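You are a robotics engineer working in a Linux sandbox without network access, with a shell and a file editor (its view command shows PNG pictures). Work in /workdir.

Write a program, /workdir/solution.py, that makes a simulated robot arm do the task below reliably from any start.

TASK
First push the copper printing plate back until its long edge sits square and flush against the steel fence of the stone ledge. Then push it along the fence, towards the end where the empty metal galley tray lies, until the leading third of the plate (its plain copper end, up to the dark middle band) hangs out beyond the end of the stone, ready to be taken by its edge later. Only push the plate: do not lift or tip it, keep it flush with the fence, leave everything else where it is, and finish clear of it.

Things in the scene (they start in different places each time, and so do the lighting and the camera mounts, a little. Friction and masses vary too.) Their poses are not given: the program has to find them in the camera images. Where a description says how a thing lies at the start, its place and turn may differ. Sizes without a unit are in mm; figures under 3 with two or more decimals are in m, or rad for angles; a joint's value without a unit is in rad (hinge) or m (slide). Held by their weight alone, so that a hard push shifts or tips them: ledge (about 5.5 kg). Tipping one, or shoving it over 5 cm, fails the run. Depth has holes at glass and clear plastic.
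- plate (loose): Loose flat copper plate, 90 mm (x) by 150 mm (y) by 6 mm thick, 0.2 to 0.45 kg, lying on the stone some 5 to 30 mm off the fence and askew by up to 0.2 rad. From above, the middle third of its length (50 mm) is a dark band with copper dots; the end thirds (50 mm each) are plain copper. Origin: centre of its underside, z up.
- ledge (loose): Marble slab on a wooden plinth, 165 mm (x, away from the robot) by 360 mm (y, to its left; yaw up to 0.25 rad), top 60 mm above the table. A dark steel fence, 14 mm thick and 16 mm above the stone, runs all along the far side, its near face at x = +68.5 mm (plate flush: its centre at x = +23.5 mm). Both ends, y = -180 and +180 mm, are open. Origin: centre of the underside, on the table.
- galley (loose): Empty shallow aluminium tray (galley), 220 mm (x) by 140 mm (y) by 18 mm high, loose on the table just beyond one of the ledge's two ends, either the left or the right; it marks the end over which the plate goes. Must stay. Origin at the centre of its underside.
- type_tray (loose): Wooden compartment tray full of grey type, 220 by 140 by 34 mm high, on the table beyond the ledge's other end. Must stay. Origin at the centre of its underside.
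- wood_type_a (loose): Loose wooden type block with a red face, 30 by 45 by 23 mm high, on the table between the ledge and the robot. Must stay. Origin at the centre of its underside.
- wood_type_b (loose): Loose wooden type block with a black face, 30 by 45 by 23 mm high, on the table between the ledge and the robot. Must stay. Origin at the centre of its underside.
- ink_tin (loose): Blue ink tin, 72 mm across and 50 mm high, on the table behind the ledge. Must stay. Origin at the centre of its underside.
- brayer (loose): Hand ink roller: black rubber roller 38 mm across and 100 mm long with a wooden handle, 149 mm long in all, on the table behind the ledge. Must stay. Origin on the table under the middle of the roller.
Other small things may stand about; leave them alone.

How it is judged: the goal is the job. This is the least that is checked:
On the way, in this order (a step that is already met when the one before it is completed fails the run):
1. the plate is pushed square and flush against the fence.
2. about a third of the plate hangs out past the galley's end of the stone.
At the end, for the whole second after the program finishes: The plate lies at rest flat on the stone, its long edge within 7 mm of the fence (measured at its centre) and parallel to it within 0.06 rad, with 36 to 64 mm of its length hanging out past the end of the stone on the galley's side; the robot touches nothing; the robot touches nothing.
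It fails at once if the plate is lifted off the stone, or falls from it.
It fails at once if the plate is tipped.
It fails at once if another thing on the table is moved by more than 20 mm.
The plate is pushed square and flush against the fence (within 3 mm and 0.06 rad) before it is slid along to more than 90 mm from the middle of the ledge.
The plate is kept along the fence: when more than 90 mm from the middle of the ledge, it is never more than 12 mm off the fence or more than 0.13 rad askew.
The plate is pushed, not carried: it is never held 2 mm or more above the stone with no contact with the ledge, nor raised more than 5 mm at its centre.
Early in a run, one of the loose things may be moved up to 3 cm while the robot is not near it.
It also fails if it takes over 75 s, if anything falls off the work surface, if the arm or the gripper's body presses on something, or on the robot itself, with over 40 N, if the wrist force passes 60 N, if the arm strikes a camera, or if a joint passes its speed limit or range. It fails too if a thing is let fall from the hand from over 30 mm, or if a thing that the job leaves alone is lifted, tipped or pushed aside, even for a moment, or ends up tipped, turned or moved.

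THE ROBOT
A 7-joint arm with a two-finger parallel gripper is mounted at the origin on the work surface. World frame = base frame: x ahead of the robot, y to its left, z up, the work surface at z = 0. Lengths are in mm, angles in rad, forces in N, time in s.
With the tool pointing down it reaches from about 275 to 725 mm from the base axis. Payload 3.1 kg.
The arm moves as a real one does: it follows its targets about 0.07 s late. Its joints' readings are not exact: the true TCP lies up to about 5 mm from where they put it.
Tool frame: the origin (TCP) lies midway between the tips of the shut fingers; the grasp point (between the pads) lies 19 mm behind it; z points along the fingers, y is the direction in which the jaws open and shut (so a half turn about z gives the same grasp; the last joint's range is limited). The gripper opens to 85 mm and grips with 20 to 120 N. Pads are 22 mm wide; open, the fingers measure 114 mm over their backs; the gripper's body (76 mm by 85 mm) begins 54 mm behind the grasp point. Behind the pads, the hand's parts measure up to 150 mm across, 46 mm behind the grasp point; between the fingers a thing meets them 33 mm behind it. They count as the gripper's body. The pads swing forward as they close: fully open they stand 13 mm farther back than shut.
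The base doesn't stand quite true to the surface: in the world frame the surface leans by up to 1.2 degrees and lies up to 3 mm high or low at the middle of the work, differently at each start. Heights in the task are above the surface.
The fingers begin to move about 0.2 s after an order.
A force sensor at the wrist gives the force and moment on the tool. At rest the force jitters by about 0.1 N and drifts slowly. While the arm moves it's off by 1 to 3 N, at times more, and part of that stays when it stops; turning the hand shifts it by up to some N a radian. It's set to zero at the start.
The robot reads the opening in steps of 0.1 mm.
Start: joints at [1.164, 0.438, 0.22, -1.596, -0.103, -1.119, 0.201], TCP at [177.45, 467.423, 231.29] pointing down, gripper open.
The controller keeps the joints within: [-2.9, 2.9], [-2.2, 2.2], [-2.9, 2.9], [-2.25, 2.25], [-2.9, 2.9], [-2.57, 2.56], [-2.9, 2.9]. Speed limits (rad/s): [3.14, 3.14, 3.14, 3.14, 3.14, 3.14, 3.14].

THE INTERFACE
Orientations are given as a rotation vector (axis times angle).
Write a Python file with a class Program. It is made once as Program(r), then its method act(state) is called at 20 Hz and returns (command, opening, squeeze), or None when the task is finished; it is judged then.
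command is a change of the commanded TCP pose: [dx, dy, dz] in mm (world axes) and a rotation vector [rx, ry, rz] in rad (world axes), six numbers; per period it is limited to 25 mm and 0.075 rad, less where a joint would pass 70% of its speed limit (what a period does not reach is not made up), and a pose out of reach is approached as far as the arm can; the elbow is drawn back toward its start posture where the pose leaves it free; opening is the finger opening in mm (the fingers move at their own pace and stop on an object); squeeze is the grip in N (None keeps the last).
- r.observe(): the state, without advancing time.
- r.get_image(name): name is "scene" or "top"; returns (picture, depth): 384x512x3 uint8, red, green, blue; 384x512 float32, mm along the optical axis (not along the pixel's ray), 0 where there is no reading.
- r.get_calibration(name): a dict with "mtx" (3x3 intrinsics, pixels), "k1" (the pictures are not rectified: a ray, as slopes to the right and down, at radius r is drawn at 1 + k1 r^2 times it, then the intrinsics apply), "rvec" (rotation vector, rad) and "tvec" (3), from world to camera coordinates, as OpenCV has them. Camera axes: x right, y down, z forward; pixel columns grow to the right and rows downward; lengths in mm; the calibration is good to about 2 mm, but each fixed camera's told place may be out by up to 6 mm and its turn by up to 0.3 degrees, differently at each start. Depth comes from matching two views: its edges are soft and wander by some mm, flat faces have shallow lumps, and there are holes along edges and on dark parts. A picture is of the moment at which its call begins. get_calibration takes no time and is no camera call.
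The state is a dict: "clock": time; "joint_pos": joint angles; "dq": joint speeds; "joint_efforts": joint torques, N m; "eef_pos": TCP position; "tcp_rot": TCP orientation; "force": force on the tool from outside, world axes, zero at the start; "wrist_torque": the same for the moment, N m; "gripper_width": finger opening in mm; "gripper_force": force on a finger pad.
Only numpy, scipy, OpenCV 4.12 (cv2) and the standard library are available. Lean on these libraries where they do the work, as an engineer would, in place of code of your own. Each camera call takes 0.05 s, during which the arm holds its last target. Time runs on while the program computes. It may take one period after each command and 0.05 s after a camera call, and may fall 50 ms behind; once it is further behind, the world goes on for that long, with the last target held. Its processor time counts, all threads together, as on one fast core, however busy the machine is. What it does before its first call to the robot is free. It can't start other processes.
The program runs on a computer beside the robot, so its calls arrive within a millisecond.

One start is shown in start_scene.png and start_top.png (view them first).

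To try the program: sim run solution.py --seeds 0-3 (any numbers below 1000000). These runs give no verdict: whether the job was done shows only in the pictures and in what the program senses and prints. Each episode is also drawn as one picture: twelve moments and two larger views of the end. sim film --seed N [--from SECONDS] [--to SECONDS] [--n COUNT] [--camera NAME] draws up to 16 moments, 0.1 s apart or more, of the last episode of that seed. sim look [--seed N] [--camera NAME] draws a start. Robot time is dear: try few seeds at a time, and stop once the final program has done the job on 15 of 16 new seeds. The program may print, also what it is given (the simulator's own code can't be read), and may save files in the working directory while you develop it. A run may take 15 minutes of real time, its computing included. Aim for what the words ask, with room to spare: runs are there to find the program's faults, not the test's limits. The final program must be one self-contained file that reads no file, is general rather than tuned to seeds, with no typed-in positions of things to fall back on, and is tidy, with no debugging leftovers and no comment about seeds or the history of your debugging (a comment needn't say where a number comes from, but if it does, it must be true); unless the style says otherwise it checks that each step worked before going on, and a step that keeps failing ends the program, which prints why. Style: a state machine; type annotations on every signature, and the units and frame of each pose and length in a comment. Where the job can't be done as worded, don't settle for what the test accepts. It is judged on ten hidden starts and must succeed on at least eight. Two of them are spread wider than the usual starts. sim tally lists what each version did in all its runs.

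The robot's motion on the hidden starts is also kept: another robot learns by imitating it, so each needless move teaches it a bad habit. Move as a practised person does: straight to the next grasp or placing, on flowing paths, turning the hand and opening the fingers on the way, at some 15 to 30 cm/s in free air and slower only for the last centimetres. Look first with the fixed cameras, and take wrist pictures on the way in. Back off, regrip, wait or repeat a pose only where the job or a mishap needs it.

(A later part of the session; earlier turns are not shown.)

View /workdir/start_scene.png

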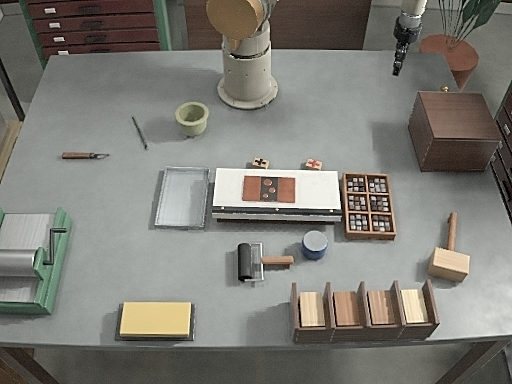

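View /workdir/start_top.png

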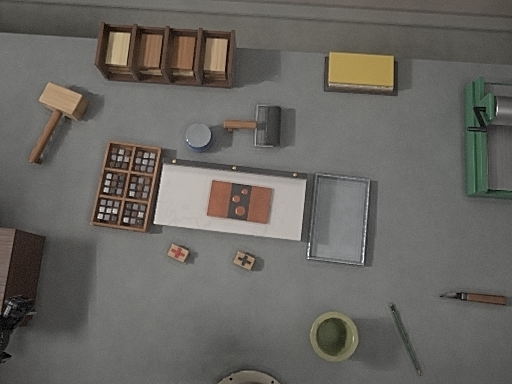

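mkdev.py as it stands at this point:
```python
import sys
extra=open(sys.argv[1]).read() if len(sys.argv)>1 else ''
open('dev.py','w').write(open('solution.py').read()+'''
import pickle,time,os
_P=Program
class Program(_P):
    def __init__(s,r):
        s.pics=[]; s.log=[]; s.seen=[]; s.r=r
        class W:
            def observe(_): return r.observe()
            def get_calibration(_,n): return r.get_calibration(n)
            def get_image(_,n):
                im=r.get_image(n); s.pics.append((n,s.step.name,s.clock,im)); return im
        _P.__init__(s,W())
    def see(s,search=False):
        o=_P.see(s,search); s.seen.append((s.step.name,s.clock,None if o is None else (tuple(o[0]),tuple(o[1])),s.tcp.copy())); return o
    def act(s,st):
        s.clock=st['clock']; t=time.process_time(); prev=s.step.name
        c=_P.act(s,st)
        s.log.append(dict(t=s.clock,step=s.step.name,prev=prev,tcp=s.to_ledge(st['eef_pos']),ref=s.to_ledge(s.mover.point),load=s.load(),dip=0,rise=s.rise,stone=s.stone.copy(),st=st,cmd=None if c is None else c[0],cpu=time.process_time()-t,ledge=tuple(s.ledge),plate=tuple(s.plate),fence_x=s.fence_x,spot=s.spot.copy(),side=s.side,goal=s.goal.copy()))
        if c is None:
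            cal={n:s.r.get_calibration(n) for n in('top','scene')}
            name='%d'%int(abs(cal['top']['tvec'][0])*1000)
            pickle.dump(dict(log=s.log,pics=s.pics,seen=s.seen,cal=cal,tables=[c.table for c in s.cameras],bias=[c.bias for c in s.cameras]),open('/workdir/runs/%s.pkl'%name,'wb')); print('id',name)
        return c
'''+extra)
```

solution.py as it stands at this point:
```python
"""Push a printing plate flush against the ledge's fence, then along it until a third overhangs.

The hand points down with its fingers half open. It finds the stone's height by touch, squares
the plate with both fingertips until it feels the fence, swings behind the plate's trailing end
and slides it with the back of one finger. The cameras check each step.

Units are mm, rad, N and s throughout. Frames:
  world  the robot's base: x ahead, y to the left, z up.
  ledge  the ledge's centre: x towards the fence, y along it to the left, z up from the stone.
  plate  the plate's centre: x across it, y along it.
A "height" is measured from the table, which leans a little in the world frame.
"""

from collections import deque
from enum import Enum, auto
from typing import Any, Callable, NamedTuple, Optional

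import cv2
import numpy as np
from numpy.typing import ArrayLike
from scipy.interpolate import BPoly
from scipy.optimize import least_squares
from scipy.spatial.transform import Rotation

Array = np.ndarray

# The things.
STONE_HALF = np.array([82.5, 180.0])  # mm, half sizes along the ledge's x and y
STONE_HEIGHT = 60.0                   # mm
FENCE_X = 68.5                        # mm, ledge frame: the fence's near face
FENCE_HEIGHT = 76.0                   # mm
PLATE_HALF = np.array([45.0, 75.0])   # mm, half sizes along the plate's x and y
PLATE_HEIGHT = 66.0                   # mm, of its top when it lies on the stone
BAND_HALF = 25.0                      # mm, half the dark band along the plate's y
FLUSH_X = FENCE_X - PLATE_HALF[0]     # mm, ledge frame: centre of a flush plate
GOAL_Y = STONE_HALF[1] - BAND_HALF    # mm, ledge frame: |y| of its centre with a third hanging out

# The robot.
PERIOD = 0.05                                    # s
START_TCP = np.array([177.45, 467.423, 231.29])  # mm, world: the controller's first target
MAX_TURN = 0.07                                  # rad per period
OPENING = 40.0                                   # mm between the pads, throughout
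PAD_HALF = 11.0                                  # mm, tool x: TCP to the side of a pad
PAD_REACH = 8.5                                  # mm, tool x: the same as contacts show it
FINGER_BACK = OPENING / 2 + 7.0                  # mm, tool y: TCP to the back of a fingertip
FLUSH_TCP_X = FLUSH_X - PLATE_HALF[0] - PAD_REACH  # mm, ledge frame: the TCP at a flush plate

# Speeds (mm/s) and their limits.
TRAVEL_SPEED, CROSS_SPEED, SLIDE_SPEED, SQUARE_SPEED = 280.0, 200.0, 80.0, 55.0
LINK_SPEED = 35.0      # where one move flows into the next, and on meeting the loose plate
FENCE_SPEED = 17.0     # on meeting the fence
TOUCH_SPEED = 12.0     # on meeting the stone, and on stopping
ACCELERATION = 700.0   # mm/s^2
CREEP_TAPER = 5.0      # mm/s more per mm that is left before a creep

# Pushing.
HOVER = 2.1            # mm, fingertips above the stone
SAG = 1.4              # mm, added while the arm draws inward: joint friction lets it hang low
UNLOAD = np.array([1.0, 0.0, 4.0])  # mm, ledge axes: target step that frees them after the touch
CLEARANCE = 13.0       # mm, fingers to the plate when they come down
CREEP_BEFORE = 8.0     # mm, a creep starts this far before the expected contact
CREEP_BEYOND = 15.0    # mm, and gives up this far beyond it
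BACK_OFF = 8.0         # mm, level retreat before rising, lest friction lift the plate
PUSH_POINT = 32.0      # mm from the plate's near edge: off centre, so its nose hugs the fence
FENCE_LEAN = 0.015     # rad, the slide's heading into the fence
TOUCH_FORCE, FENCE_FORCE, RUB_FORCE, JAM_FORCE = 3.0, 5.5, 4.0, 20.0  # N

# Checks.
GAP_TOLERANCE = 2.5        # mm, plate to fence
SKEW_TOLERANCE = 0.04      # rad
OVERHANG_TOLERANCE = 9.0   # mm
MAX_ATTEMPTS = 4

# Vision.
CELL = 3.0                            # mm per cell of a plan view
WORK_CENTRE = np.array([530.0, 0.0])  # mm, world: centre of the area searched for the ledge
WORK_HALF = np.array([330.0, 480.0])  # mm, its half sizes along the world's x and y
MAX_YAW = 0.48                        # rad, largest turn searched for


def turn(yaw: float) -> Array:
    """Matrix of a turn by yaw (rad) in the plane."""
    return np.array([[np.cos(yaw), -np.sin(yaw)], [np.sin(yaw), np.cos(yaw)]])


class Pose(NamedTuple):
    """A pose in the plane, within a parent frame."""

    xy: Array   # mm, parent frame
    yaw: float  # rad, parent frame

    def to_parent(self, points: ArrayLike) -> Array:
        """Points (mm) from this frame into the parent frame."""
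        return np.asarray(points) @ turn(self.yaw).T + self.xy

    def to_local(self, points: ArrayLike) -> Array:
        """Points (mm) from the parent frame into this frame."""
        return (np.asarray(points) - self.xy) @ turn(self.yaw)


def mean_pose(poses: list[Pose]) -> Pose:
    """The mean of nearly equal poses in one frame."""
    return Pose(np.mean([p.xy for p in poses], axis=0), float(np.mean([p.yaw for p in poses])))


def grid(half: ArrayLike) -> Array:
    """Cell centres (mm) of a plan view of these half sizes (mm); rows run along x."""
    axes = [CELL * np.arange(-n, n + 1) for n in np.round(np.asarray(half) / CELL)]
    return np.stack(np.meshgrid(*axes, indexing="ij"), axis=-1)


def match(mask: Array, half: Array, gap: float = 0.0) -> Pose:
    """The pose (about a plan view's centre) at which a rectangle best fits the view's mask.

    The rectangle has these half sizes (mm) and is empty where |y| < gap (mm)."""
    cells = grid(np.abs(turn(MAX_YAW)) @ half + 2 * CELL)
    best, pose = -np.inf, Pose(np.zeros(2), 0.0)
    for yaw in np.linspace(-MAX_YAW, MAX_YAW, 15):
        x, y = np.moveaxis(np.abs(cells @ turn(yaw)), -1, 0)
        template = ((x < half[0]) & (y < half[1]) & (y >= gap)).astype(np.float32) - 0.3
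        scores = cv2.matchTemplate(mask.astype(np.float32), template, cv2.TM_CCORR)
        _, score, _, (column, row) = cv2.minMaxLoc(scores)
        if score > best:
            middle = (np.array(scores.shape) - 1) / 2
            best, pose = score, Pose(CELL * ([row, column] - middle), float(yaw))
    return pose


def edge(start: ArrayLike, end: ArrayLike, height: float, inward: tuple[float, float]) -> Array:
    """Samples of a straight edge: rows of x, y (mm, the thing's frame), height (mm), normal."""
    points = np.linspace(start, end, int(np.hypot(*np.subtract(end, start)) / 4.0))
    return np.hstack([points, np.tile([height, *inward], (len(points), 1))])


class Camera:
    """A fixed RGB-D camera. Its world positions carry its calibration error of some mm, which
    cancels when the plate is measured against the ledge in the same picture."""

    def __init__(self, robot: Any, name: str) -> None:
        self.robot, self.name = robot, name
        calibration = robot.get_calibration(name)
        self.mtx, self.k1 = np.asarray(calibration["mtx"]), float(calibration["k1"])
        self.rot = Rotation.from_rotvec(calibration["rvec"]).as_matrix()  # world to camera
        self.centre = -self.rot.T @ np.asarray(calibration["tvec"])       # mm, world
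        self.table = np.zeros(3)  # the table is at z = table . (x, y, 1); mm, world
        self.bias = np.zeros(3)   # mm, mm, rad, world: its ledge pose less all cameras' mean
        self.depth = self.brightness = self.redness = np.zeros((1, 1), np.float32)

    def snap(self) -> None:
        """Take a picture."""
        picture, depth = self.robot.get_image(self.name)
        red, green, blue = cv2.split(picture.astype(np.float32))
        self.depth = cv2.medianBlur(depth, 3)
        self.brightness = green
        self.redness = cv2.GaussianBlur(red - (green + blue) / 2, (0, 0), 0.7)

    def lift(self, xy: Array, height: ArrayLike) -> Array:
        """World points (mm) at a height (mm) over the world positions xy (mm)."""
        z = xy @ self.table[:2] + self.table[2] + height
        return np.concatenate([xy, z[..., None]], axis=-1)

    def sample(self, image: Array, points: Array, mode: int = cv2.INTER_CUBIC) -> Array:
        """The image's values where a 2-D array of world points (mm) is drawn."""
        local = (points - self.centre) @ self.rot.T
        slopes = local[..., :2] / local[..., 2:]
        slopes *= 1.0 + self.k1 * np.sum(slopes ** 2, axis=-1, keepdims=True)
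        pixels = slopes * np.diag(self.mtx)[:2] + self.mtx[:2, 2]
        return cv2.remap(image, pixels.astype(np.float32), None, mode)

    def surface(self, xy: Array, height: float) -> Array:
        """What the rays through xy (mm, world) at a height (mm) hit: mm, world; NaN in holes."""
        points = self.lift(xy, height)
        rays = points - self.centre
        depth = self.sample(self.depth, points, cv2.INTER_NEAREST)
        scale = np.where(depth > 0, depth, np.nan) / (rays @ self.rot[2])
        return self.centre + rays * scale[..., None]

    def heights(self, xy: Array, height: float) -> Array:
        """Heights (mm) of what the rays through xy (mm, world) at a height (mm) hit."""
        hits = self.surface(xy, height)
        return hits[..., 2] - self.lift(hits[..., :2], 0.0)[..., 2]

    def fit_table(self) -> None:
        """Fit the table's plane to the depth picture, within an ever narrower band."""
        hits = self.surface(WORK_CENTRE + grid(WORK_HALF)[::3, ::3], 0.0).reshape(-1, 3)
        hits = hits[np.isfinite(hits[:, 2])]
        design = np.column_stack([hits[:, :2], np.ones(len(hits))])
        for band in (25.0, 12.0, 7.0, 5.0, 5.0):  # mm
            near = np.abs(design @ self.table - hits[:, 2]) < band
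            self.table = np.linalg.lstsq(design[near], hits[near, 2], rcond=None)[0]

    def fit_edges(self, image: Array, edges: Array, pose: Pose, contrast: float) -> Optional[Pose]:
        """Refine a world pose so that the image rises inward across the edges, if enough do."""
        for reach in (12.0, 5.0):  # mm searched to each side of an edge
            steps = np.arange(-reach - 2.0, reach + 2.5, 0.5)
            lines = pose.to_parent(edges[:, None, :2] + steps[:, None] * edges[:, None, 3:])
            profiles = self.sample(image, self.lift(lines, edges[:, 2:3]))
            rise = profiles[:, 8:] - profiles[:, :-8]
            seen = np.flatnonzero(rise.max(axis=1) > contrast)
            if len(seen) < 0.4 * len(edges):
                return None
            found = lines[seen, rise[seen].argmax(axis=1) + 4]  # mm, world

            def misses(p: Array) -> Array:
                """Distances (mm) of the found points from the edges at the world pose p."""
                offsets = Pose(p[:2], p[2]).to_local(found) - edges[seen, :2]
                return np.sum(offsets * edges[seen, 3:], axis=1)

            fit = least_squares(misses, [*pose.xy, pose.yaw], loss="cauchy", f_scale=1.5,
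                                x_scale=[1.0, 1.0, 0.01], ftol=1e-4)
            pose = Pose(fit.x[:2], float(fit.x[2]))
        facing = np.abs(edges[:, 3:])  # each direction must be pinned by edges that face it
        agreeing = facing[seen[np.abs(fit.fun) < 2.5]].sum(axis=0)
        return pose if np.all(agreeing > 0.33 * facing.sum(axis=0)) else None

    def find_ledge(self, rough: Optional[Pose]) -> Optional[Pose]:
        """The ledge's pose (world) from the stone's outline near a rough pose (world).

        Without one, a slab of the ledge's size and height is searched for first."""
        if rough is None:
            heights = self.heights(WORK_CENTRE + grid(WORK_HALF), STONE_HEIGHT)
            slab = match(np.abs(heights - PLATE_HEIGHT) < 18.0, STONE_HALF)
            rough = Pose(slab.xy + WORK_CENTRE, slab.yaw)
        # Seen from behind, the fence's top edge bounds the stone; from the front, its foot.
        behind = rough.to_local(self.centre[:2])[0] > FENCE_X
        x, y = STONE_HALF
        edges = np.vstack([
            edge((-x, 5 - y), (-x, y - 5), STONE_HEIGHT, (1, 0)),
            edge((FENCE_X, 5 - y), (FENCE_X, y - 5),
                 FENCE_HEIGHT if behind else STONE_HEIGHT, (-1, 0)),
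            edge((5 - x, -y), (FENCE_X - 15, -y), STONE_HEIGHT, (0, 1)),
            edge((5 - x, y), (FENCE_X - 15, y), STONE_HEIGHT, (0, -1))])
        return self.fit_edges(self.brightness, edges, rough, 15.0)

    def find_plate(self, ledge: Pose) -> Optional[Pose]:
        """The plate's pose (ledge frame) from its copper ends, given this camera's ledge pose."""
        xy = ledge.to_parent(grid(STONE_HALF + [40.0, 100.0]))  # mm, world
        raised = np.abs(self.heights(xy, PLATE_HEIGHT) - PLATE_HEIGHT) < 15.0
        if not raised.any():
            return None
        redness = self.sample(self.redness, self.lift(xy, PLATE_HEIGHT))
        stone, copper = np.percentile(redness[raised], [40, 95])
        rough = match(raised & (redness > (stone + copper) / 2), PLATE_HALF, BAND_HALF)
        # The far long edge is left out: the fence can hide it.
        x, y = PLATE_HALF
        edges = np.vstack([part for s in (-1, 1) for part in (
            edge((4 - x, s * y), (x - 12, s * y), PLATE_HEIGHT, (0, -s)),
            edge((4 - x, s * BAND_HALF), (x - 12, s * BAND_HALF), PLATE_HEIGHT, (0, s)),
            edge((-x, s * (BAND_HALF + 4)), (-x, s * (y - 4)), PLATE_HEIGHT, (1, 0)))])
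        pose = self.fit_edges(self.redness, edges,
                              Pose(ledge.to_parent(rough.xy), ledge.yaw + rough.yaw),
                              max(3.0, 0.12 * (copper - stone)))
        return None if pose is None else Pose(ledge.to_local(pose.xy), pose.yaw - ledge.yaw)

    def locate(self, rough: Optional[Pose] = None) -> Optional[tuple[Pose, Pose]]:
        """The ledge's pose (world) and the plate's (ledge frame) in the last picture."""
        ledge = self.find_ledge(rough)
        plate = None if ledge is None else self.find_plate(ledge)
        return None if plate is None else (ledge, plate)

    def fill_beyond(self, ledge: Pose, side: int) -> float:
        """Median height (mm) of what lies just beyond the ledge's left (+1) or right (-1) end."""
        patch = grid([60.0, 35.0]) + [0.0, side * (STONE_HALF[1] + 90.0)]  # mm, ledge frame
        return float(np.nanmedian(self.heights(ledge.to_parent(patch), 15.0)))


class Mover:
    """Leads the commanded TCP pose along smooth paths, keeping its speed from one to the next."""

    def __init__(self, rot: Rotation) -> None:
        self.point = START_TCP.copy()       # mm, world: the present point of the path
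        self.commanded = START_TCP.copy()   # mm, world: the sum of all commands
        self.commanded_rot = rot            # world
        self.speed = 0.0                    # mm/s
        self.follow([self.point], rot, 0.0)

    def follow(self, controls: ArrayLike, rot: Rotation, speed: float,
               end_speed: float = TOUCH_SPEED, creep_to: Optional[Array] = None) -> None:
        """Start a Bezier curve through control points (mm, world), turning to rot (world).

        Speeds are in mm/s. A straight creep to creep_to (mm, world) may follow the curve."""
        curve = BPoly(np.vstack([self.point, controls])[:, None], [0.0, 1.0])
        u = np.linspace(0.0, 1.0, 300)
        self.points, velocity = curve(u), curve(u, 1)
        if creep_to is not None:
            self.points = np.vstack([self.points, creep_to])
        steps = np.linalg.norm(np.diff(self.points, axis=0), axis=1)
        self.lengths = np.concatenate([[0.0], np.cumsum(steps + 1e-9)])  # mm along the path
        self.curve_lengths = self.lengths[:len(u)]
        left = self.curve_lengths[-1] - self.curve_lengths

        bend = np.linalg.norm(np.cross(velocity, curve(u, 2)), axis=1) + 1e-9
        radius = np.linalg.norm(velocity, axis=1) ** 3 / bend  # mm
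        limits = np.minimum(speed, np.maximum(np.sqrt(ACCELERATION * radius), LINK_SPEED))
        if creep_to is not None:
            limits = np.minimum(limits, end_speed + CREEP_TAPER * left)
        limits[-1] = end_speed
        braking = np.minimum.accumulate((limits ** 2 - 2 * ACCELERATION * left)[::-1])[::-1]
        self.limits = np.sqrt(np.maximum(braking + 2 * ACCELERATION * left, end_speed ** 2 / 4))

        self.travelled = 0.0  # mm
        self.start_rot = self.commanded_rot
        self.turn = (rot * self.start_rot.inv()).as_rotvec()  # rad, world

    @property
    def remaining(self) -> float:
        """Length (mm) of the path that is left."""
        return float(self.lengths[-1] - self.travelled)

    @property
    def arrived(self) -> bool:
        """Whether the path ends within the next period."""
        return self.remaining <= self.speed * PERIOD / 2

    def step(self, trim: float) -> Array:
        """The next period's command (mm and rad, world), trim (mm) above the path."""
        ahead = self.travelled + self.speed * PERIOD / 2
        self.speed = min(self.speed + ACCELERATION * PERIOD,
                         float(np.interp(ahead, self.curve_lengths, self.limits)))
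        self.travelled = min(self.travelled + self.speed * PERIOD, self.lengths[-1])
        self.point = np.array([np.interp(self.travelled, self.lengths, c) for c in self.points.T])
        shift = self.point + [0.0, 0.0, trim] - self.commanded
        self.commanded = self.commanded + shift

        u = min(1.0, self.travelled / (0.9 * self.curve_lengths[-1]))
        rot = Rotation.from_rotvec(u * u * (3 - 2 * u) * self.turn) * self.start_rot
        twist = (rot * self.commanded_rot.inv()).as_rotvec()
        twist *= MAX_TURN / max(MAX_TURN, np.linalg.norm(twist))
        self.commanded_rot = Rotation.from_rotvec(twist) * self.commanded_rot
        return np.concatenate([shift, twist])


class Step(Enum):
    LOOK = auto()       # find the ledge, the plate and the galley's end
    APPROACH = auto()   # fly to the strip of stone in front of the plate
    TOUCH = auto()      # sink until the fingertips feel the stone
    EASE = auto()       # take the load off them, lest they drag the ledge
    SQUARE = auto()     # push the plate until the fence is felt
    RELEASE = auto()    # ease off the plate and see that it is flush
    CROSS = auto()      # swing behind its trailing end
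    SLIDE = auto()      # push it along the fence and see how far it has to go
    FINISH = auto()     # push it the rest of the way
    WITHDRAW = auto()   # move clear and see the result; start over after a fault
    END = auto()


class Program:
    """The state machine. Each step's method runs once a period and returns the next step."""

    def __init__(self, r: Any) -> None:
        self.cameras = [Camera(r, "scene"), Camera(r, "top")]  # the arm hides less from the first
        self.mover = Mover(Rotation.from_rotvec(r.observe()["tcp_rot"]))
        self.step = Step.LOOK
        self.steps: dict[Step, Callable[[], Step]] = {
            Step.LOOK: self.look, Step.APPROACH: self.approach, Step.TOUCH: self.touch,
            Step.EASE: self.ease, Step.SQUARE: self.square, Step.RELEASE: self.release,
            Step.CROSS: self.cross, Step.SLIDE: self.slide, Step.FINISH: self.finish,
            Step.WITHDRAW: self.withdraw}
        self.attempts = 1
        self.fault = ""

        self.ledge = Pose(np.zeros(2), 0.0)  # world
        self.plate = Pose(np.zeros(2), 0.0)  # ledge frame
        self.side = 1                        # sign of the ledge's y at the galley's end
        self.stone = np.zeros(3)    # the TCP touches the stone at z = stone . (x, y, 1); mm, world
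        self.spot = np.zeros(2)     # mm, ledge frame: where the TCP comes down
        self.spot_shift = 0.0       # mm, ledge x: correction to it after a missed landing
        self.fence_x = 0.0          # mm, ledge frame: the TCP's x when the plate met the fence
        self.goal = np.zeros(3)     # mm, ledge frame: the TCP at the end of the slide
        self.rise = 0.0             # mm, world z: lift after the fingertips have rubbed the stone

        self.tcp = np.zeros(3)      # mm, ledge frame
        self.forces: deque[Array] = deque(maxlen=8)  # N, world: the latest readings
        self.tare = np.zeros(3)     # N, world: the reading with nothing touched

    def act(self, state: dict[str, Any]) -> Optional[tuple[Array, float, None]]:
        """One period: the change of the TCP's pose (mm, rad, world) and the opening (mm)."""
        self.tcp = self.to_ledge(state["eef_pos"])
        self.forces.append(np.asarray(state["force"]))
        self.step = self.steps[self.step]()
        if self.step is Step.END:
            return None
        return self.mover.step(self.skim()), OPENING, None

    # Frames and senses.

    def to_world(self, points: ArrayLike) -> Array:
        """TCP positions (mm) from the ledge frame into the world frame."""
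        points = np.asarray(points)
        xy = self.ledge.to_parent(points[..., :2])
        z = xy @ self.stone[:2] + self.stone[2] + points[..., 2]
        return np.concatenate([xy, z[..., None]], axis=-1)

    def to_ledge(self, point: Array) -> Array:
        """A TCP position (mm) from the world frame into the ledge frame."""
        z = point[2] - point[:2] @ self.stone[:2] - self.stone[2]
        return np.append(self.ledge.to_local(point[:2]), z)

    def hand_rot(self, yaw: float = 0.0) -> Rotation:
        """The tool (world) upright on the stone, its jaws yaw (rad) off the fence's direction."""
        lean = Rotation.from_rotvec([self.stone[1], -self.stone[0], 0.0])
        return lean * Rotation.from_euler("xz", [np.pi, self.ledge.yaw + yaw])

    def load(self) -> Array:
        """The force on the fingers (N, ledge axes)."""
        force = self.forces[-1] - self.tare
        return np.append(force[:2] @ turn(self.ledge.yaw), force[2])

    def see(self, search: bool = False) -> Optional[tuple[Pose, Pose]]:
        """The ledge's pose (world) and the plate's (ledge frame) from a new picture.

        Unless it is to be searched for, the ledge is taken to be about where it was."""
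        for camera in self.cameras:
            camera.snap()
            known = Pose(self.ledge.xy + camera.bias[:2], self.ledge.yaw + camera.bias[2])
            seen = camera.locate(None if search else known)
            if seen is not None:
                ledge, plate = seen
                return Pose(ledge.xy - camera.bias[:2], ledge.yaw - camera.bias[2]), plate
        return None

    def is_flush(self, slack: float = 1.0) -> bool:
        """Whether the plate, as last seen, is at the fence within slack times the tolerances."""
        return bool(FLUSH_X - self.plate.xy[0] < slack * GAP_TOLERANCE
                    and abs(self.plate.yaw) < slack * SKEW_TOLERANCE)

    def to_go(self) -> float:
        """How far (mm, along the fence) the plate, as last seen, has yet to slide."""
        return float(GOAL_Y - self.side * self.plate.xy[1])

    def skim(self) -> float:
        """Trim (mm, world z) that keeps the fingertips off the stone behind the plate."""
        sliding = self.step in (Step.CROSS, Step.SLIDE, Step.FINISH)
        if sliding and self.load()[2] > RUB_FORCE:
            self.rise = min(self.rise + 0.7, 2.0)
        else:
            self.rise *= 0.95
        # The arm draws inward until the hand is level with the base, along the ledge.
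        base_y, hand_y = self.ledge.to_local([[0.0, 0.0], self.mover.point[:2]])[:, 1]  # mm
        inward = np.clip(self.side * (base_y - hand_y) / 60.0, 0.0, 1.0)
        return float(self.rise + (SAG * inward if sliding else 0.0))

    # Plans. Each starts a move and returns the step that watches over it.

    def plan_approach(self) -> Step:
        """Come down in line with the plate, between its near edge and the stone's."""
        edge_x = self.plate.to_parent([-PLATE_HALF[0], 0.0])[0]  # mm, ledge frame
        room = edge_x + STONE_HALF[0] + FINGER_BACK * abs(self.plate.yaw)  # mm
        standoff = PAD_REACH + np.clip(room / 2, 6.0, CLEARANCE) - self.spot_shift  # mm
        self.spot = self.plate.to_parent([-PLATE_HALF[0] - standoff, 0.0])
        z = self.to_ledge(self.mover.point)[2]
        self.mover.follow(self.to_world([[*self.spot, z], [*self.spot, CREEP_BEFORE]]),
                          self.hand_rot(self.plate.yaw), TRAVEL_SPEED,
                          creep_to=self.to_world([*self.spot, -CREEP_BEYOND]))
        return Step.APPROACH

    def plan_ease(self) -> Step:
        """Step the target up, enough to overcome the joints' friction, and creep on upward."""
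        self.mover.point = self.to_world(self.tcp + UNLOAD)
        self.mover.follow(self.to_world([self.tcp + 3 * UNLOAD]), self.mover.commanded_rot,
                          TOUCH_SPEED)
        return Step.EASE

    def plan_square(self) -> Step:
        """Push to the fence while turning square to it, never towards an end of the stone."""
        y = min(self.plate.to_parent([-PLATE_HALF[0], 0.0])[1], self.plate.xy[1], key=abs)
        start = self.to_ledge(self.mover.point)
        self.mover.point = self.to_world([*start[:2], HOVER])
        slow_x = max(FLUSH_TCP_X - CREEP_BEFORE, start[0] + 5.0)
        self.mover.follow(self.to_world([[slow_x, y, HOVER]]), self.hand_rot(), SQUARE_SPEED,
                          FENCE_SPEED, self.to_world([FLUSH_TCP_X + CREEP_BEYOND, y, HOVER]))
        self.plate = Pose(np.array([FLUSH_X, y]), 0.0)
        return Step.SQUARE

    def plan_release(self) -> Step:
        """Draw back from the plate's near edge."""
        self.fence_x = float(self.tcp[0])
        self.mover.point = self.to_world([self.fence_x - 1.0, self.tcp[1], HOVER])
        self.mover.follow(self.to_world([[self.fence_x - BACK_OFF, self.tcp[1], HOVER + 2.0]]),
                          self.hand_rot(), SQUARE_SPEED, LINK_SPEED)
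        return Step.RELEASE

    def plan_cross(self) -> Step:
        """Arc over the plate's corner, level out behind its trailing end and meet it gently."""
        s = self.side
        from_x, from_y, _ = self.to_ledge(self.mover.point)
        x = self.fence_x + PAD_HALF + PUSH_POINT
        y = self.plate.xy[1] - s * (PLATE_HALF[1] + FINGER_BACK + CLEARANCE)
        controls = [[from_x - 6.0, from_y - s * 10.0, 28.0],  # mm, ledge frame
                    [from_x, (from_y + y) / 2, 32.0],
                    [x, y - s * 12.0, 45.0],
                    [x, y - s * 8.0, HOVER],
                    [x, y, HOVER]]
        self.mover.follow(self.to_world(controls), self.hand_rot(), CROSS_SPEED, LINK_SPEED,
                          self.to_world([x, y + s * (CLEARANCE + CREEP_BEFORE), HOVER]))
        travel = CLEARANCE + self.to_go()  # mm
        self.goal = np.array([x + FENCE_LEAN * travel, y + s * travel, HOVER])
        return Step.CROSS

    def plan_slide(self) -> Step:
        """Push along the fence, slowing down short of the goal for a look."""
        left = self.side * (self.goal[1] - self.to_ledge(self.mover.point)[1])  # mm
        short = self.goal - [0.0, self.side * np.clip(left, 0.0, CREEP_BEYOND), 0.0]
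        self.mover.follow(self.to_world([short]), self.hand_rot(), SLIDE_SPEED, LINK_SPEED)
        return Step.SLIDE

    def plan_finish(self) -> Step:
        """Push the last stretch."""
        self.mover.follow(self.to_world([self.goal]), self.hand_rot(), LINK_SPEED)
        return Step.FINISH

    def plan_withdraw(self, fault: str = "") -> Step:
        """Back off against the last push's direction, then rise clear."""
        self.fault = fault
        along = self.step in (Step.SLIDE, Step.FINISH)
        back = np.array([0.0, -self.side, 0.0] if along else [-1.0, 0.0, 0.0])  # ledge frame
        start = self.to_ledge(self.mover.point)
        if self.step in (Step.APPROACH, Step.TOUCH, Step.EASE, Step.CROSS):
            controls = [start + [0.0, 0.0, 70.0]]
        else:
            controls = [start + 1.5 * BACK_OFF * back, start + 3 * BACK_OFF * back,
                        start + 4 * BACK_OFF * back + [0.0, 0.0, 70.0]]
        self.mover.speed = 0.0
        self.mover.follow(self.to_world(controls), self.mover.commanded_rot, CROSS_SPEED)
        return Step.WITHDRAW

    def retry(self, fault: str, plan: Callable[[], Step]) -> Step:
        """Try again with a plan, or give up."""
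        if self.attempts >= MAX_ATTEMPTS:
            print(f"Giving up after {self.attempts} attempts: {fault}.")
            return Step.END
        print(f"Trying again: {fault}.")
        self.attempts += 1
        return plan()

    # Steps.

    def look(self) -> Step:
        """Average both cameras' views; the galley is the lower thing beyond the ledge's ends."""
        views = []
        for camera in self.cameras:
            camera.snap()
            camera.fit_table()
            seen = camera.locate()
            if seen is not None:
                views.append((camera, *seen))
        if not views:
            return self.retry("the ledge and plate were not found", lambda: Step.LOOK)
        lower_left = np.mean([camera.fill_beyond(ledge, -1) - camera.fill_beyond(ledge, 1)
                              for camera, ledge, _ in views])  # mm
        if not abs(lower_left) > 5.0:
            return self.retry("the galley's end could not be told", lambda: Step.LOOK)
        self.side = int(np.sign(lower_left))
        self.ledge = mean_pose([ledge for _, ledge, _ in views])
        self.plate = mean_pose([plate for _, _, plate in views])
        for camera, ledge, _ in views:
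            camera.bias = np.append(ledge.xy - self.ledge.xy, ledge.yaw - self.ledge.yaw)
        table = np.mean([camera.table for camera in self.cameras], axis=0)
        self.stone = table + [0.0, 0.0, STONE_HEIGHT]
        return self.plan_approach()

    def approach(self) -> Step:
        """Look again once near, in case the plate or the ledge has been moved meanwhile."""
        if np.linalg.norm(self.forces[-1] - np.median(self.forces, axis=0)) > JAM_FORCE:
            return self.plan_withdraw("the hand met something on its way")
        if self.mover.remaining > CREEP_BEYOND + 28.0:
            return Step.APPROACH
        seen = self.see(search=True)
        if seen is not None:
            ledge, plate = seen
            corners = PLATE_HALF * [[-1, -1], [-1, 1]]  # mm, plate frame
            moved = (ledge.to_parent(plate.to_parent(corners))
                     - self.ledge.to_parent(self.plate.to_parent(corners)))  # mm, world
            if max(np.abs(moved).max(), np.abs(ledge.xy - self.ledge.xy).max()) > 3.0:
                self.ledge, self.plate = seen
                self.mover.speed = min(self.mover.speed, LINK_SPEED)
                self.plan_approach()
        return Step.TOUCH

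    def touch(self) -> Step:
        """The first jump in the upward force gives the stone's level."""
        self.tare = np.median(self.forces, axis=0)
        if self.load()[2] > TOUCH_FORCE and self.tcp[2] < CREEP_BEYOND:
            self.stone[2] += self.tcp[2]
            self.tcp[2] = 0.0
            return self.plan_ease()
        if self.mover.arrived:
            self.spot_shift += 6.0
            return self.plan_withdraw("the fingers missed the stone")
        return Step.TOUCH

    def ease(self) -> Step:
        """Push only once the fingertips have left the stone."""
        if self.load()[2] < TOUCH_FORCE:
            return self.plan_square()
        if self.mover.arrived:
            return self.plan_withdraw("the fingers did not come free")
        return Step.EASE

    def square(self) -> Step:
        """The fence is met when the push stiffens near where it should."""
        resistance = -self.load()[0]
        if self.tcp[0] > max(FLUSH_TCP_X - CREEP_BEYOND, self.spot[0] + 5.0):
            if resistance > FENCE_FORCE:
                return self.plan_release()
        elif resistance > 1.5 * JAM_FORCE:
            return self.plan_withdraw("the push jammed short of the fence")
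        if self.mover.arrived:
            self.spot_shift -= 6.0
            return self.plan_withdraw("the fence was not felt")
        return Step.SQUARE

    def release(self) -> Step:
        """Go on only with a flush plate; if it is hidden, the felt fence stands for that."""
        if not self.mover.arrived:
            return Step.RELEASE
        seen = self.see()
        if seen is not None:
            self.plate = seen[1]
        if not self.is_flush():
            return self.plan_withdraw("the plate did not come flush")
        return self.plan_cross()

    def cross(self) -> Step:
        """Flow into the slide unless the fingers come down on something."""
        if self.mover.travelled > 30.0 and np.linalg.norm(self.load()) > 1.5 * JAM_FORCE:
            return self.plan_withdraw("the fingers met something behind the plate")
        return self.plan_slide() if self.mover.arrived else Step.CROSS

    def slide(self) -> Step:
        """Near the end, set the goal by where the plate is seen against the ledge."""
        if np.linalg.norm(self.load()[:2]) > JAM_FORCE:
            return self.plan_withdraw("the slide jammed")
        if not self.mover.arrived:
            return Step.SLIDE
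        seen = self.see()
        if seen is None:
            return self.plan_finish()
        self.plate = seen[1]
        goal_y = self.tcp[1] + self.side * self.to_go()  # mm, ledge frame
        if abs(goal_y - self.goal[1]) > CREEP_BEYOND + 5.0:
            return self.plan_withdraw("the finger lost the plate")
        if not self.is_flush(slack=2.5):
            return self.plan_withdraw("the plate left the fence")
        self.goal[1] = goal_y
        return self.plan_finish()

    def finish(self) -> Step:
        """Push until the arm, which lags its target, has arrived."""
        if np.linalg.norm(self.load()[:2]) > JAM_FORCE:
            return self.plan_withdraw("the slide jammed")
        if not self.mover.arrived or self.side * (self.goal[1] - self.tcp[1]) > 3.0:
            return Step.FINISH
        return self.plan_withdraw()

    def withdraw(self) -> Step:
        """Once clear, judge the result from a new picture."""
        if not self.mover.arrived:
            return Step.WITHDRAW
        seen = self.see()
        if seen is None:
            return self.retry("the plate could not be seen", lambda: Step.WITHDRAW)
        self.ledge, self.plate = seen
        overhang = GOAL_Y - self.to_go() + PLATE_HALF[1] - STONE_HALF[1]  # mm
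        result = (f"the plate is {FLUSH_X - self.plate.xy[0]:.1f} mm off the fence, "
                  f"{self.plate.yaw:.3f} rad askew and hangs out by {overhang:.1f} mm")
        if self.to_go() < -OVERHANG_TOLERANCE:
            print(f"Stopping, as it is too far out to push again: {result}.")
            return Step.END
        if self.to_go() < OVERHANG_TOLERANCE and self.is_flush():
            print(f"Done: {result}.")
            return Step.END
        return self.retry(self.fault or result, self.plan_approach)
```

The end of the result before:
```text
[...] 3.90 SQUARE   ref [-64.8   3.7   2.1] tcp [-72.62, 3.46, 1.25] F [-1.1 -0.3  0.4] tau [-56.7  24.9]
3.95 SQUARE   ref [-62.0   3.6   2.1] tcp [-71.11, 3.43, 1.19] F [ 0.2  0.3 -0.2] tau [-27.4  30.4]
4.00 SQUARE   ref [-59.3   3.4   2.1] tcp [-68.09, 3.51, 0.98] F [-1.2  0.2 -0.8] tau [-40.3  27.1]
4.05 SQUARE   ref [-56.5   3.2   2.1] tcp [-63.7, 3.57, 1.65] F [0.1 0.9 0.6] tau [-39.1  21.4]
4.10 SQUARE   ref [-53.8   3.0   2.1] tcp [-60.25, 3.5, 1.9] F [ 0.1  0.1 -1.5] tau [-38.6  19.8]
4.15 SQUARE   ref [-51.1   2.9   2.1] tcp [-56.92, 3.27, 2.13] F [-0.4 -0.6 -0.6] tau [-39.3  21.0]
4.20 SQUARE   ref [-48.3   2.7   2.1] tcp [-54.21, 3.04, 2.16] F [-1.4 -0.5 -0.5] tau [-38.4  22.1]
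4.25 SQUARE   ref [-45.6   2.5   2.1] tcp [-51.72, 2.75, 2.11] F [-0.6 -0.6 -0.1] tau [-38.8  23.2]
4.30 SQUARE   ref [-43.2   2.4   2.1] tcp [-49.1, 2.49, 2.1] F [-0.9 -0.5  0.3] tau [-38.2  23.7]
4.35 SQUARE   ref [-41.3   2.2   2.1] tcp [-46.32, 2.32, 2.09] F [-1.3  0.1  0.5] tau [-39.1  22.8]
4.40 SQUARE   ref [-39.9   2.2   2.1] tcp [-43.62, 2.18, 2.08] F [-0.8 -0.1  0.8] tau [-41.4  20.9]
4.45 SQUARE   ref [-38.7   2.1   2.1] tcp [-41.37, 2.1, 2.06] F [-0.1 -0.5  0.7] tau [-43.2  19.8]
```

```bash
cd /workdir; python3 - <<'E'
s=open('solution.py').read()
def rep(a,b,n=1):
    global s
    assert s.count(a)==n,(s.count(a),a); s=s.replace(a,b)
a=s.index("# The robot."); b=s.index("# Checks.")
s=s[:a]+'''# The robot.
PERIOD = 0.05                                    # s
START_TCP = np.array([177.45, 467.423, 231.29])  # mm, world: the controller's first target
MAX_TURN = 0.07                                  # rad per period
OPENING = 40.0                                   # mm between the pads, throughout
PAD_HALF = 11.0                                  # mm, tool x: half a pad's width
PAD_REACH = 8.5                                  # mm, tool x: read TCP to what a pad's side pushes
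FINGER_BACK = OPENING / 2 + 7.0                  # mm, tool y: TCP to the back of a fingertip
FLUSH_TCP_X = FLUSH_X - PLATE_HALF[0] - PAD_REACH  # mm, ledge frame: the TCP at a flush plate

# Speeds.
TRAVEL_SPEED = 280.0   # mm/s, to the ledge
HOP_SPEED = 200.0      # mm/s, on short hops through the air
SLIDE_SPEED = 80.0     # mm/s, pushing along the fence
SQUARE_SPEED = 55.0    # mm/s, pushing towards it
LINK_SPEED = 35.0      # mm/s, where one move flows into the next, and on meeting the loose plate
FENCE_SPEED = 16.0     # mm/s, on meeting the fence
TOUCH_SPEED = 12.0     # mm/s, on meeting the stone, and on stopping
ACCELERATION = 700.0   # mm/s^2
CREEP_TAPER = 5.0      # mm/s more per mm that is left before a creep

# Pushing.
HOVER = 2.1            # mm, fingertips above the stone
SAG = 1.4              # mm, added while the arm draws inward: joint friction lets it hang low
CLEARANCE = 13.0       # mm, fingers to the plate when they come down
MIN_ROOM = 15.0        # mm of stone in front of the plate that the fingers need to land there
CREEP_BEFORE = 8.0     # mm, a creep starts this far before the expected contact
CREEP_BEYOND = 15.0    # mm, and gives up this far beyond it
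BACK_OFF = 8.0         # mm, level retreat before rising, lest friction lift the plate
PUSH_POINT = 32.0      # mm from the plate's near edge: off centre, so its nose hugs the fence
FENCE_LEAN = 0.015     # rad, the slide's heading into the fence
UNLOAD = np.array([1.0, 0.0, 4.0])  # mm, ledge axes: target step that frees touching fingertips

# Forces.
TOUCH_FORCE = 3.0      # N, upward: the fingertips are on the stone
RUB_FORCE = 4.0        # N, upward: they rub it during the slide
FENCE_FORCE = 4.5      # N, against the push: the plate is at the fence
JAM_FORCE = 13.0       # N, sideways: the plate is stuck, and more could shift the ledge
STRIKE_FORCE = 18.0    # N, any way: the hand has met something in what should be free air

'''+s[b:]
s=s.replace("CROSS_SPEED","HOP_SPEED")
rep("""    SQUARE = auto() ""","""    SKIRT = auto()      # go round to the plate's near edge, if they had to land beside it
    SQUARE = auto() """)
rep("""            Step.EASE: self.ease, Step.SQUARE: self.square, Step.RELEASE: self.release,
            Step.CROSS: self.cross, Step.SLIDE: self.slide, Step.FINISH: self.finish,
            Step.WITHDRAW: self.withdraw}""","""            Step.EASE: self.ease, Step.SKIRT: self.skirt, Step.SQUARE: self.square,
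            Step.RELEASE: self.release, Step.CROSS: self.cross, Step.SLIDE: self.slide,
            Step.FINISH: self.finish, Step.WITHDRAW: self.withdraw}""")
rep("""        self.spot = np.zeros(2)     # mm, ledge frame: where the TCP comes down
        self.spot_shift = 0.0       # mm, ledge x: correction to it after a missed landing
""","""        self.beside = False         # whether the fingers land beside the plate, not in front
""")
a=s.index("    def plan_approach"); b=s.index("    def plan_ease")
s=s[:a]+'''    def plan_approach(self) -> Step:
        """Come down in line with the plate, between its near edge and the stone's.

        If that strip is too narrow, or after a fault, land on the open stone beside the plate."""
        skew = abs(self.plate.yaw)
        room = STONE_HALF[0] + self.plate.xy[0] - PLATE_HALF[0] + FINGER_BACK * skew  # mm
        self.beside = room < MIN_ROOM or self.attempts > 1
        if self.beside:
            away = PLATE_HALF[1] + PLATE_HALF[0] * skew + FINGER_BACK + CLEARANCE  # mm
            spot = [-STONE_HALF[0] / 2, self.plate.xy[1] - np.copysign(away, self.plate.xy[1])]
        else:
            spot = self.in_front(min(room / 2, CLEARANCE))  # mm, ledge frame
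        z = self.to_ledge(self.mover.point)[2]
        self.mover.follow(self.to_world([[*spot, z], [*spot, CREEP_BEFORE]]),
                          self.hand_rot(self.plate.yaw), TRAVEL_SPEED,
                          creep_to=self.to_world([*spot, -CREEP_BEYOND]))
        return Step.APPROACH

'''+s[b:]
rep("    def plan_square(self)",'''    def plan_skirt(self) -> Step:
        """Arc round the plate's corner and level out in front of its near edge."""
        from_x, from_y, _ = self.to_ledge(self.mover.point)
        x, y = self.in_front(1.5 * CLEARANCE)
        controls = [[from_x, from_y, 30.0],  # mm, ledge frame
                    [x - 20.0, from_y, 30.0],
                    [x - 12.0, y, 40.0],
                    [x - 8.0, y, HOVER],
                    [x, y, HOVER]]
        self.mover.follow(self.to_world(controls), self.mover.commanded_rot, HOP_SPEED, LINK_SPEED)
        return Step.SKIRT

    def plan_square(self)''')
rep("    def to_go(self)",'''    def in_front(self, clearance: float) -> Array:
        """The TCP (mm, ledge frame) with the pads a clearance (mm) off the plate's near edge."""
        return self.plate.to_parent([-PLATE_HALF[0] - PAD_REACH - clearance, 0.0])

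    def to_go(self)''')
rep("""            return self.plan_square()
        if self.mover.arrived:
            return self.plan_withdraw("the fingers did not come free")
        return Step.EASE
""",'''            return self.plan_skirt() if self.beside else self.plan_square()
        if self.mover.arrived:
            return self.plan_withdraw("the fingers did not come free")
        return Step.EASE

    def skirt(self) -> Step:
        """Flow into the push unless the fingers come down on something."""
        if np.linalg.norm(self.load()) > STRIKE_FORCE:
            return self.plan_withdraw("the fingers met something in front of the plate")
        return self.plan_square() if self.mover.arrived else Step.SKIRT
''')
rep("            self.spot_shift += 6.0\n","")
rep("            self.spot_shift -= 6.0\n","")
rep("""        resistance = -self.load()[0]
        if self.tcp[0] > max(FLUSH_TCP_X - CREEP_BEYOND, self.spot[0] + 5.0):
            if resistance > FENCE_FORCE:
                return self.plan_release()
        elif resistance > 1.5 * JAM_FORCE:
""","""        resistance = -self.load()[0]  # N
        enough = FENCE_FORCE + self.attempts - 1.0  # N: each retry pushes a little harder
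        if resistance > enough and self.tcp[0] > FLUSH_TCP_X - CREEP_BEYOND:
            return self.plan_release()
        if resistance > JAM_FORCE:
""")
rep("if self.mover.travelled > 30.0 and np.linalg.norm(self.load()) > 1.5 * JAM_FORCE:","if np.linalg.norm(self.load()) > STRIKE_FORCE:")
rep("np.median(self.forces, axis=0)) > JAM_FORCE","np.median(self.forces, axis=0)) > STRIKE_FORCE")
rep("(Step.APPROACH, Step.TOUCH, Step.EASE, Step.CROSS)","(Step.APPROACH, Step.EASE, Step.SKIRT, Step.CROSS)")
rep("lower_left = np.mean([camera.fill_beyond(ledge, -1) - camera.fill_beyond(ledge, 1)\n                              for","lower_left = np.nanmean([camera.fill_beyond(ledge, -1) - camera.fill_beyond(ledge, 1)\n                                 for")
open('solution.py','w').write(s)
E
sed -i 's/spot=s.spot.copy(),//' mkdev.py
cat > inj.py <<'E'
_D=Program
class Program(_D):
    """Fault injection, chosen by the start."""
    def look(s):
        st=_D.look(s); k=int(abs(s.r.get_calibration('top')['tvec'][0])*1000); s.k=k
        if k==9729:   # first look stale: ledge since moved by 28 mm
            s.ledge=Pose(s.ledge.xy+[20,-20],s.ledge.yaw); print('INJ ledge moved')
        if k==33509:  # plate since moved
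            s.plate=Pose(s.plate.xy+[22,20],s.plate.yaw+0.1); print('INJ plate moved')
        if k==50634: s.dx=16; print('INJ lands on plate')
        if k==10219: s.dx=-32; print('INJ misses stone')
        if k==29543: print('INJ beside')
        if k==53831: print('INJ finger too high in slide')
        if k==12573: print('INJ finger too low in slide')
        return s.plan_approach()
    dx=0
    def in_front(s,c): return _D.in_front(s,c-(s.dx if s.attempts==1 else 0)*1.15)
    def plan_approach(s):
        global MIN_ROOM
        if getattr(s,'k',0)==29543: MIN_ROOM=100
        return _D.plan_approach(s)
    def plan_cross(s):
        if s.attempts==1 and s.k==53831: s.stone[2]+=5
        if s.attempts==1 and s.k==12573: s.stone[2]-=3.6
        return _D.plan_cross(s)
E
python3 mkdev.py inj.py; sim run dev.py --seeds 0-6 | grep -v -e drawn -e printed: | cut -c1-200; python3 show.py -n 7
```

```text
seed 0: ran (12.6 s)
  peaks (forces smoothed over 0.04 s; joint_speed as a share of its limit): {'wrist_N': 13.85, 'joint_speed': 0.19}
    INJ ledge moved
    Done: the plate is 0.4 mm off the fence, 0.011 rad askew and hangs out by 50.4 mm.
    id 9729
seed 1: ran (11.5 s)
  peaks (forces smoothed over 0.04 s; joint_speed as a share of its limit): {'wrist_N': 13.92, 'joint_speed': 0.2}
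    INJ plate moved
    Done: the plate is 0.4 mm off the fence, 0.010 rad askew and hangs out by 50.5 mm.
    id 33509
seed 2: ran (16.95 s)
  peaks (forces smoothed over 0.04 s; joint_speed as a share of its limit): {'wrist_N': 14.22, 'joint_speed': 0.2}
    INJ lands on plate
    Trying again: the fence was not felt.
    Done: the plate is 0.4 mm off the fence, 0.008 rad askew and hangs out by 51.3 mm.
    id 50634
seed 3: ran (15.9 s)
  peaks (forces smoothed over 0.04 s; joint_speed as a share of its limit): {'wrist_N': 10.29, 'joint_speed': 0.27}
    INJ misses stone
    Trying again: the fingers missed the stone.
    Done: the plate is 0.0 mm off the fence, 0.001 rad askew and hangs out by 50.3 mm.
    id 10219
seed 4: ran (13.3 s)
  peaks (forces smoothed over 0.04 s; joint_speed as a share of its limit): {'wrist_N': 13.05, 'joint_speed': 0.23}
    INJ beside
    Done: the plate is 0.6 mm off the fence, -0.002 rad askew and hangs out by 50.1 mm.
    id 29543
seed 5: ran (21.2 s)
  peaks (forces smoothed over 0.04 s; joint_speed as a share of its limit): {'wrist_N': 20.37, 'joint_speed': 0.21}
    INJ finger too high in slide
    Trying again: the finger lost the plate.
    Done: the plate is 0.7 mm off the fence, 0.010 rad askew and hangs out by 50.9 mm.
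    id 53831
seed 6: ran (16.5 s)
  peaks (forces smoothed over 0.04 s; joint_speed as a share of its limit): {'wrist_N': 25.67, 'joint_speed': 0.19}
    INJ finger too low in slide
    Trying again: the fingers met something behind the plate.
    Done: the plate is -0.2 mm off the fence, 0.011 rad askew and hangs out by 50.3 mm.
    id 12573
7 run
33509 L [470.3  76.6] -0.05 P [  6.0 -17.1] -0.04 s+1 T 10.2 | dz 4.9 (sc-top -2.0) dx 4.1 dy -3.4 | Ftouch 16 Ffence 8 cross 2 slideFz 1.3 Fxy 2.1 wdFz 1.8| hsq 1.8..2.3 hsl 1.8..4.0 rise 0.0 cpu 56
      APPR:(-15.6 -37.3 -0.142; ledge moved 0.0) RELE:(24.1 -31.5 0.007; ledge moved 0.1) SLID:(23.8 138.7 0.026; ledge moved 0.4) WITH:(23.1 155.5 0.010; ledge moved 0.5)
9729 L [595.8  -3.7] 0.11 P [-2.6 73.7] 0.12 s-1 T 11.2 | dz -3.0 (sc-top 5.8) dx 1.6 dy 1.2 | Ftouch 12 Ffence 8 cross 3 slideFz 1.9 Fxy 2.0 wdFz 1.1| hsq 1.8..2.3 hsl 2.0..3.9 rise 0.0 cpu 57
      APPR:(-2.7 73.2 0.116; ledge moved 28.4) RELE:(23.4 68.6 -0.004; ledge moved 28.3) SLID:(23.8 -133.0 -0.001; ledge moved 28.5) WITH:(23.1 -155.4 0.011; ledge moved 28.6)
10219 L [490.5 -16.7] -0.17 P [-15.7  47.4] -0.04 s+1 T 14.6 | dz 0.5 (sc-top -4.4) dx 0.1 dy 4.2 | Ftouch 11 Ffence 9 cross 3 slideFz 1.1 Fxy 2.9 wdFz 1.2| hsq 1.9..3.0 hsl 2.0..3.0 rise 0.0 cpu 57
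      APPR:(-15.7 47.4 -0.036; ledge moved 0.1) WITH:(-15.5 47.2 -0.037; ledge moved 0.0) APPR:(-15.6 47.3 -0.041; ledge moved 0.1) RELE:(23.5 47.3 0.002; ledge moved 0.2) SLID:(23.0 129.9 0.002; ledge moved 0.2) WITH:(23.5 155.3 0.001; ledge moved 0.3)
50634 L [548.1  81.6] -0.22 P [ -6.7 -31.5] 0.09 s-1 T 15.6 | dz 6.3 (sc-top -8.1) dx -0.1 dy 1.9 | Ftouch 15 Ffence 11 cross 3 slideFz 0.9 Fxy 2.7 wdFz 1.4| hsq 1.9..2.2 hsl 3.3..3.7 rise 0.0 cpu 62
      APPR:(-6.9 -31.8 0.087; ledge moved 0.1) WITH:(-9.9 -33.1 0.119; ledge moved 0.1) APPR:(-10.1 -32.9 0.122; ledge moved 0.1) RELE:(24.0 -35.0 0.005; ledge moved 0.1) SLID:(24.1 -131.8 0.001; ledge moved 0.5) WITH:(23.1 -156.3 0.008; ledge moved 0.7)
29543 L [533.9 -50.4] -0.16 P [-15.5  21.6] 0.09 s+1 T 11.9 | dz -0.2 (sc-top 7.6) dx 5.5 dy 2.6 | Ftouch 14 Ffence 9 cross 3 slideFz 1.2 Fxy 2.2 wdFz 1.5| hsq 1.9..3.0 hsl 2.1..4.2 rise 0.0 cpu 46
      APPR:(-15.7 21.5 0.092; ledge moved 0.1) RELE:(23.9 18.1 0.001; ledge moved 0.3) SLID:(23.5 134.3 0.006; ledge moved 0.4) WITH:(22.9 155.1 -0.002; ledge moved 0.3)
12573 L [525.9 109.3] -0.08 P [-18.3 -20.7] -0.07 s-1 T 15.2 | dz 1.3 (sc-top 2.6) dx 0.7 dy -3.3 | Ftouch 20 Ffence 10 cross 3 slideFz 1.0 Fxy 2.2 wdFz 24.4| hsq 1.2..4.0 hsl 3.5..3.7 rise 0.0 cpu 50
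      APPR:(-18.6 -20.8 -0.069; ledge moved 0.1) RELE:(23.9 -18.0 0.002; ledge moved 0.1) WITH:(23.4 -17.9 0.007; ledge moved 0.1) APPR:(23.5 -18.0 0.006; ledge moved 0.1) RELE:(23.9 -17.9 -0.001; ledge moved 0.1) SLID:(23.5 -139.9 -0.002; ledge moved 0.3) WITH:(23.7 -155.3 0.011; ledge moved 0.4)
53831 L [500.4  52.9] -0.23 P [-2.8 64.4] -0.06 s-1 T 19.9 | dz 0.1 (sc-top 2.5) dx 1.2 dy -4.7 | Ftouch 23 Ffence 9 cross 3 slideFz 1.1 Fxy 1.6 wdFz 1.8| hsq 1.8..3.4 hsl 3.4..3.7 rise 0.0 cpu 49
      APPR:(-3.3 64.1 -0.061; ledge moved 0.0) RELE:(23.5 65.1 0.005; ledge moved 0.1) SLID:(23.5 63.5 0.006; ledge moved 0.1) WITH:(23.4 63.5 -0.000; ledge moved 0.1) APPR:(23.8 63.5 0.008; ledge moved 0.0) RELE:(23.5 63.4 -0.001; ledge moved 0.1) SLID:(23.6 -140.1 -0.005; ledge moved 0.4) WITH:(22.8 -155.9 0.010; ledge moved 0.7)
```

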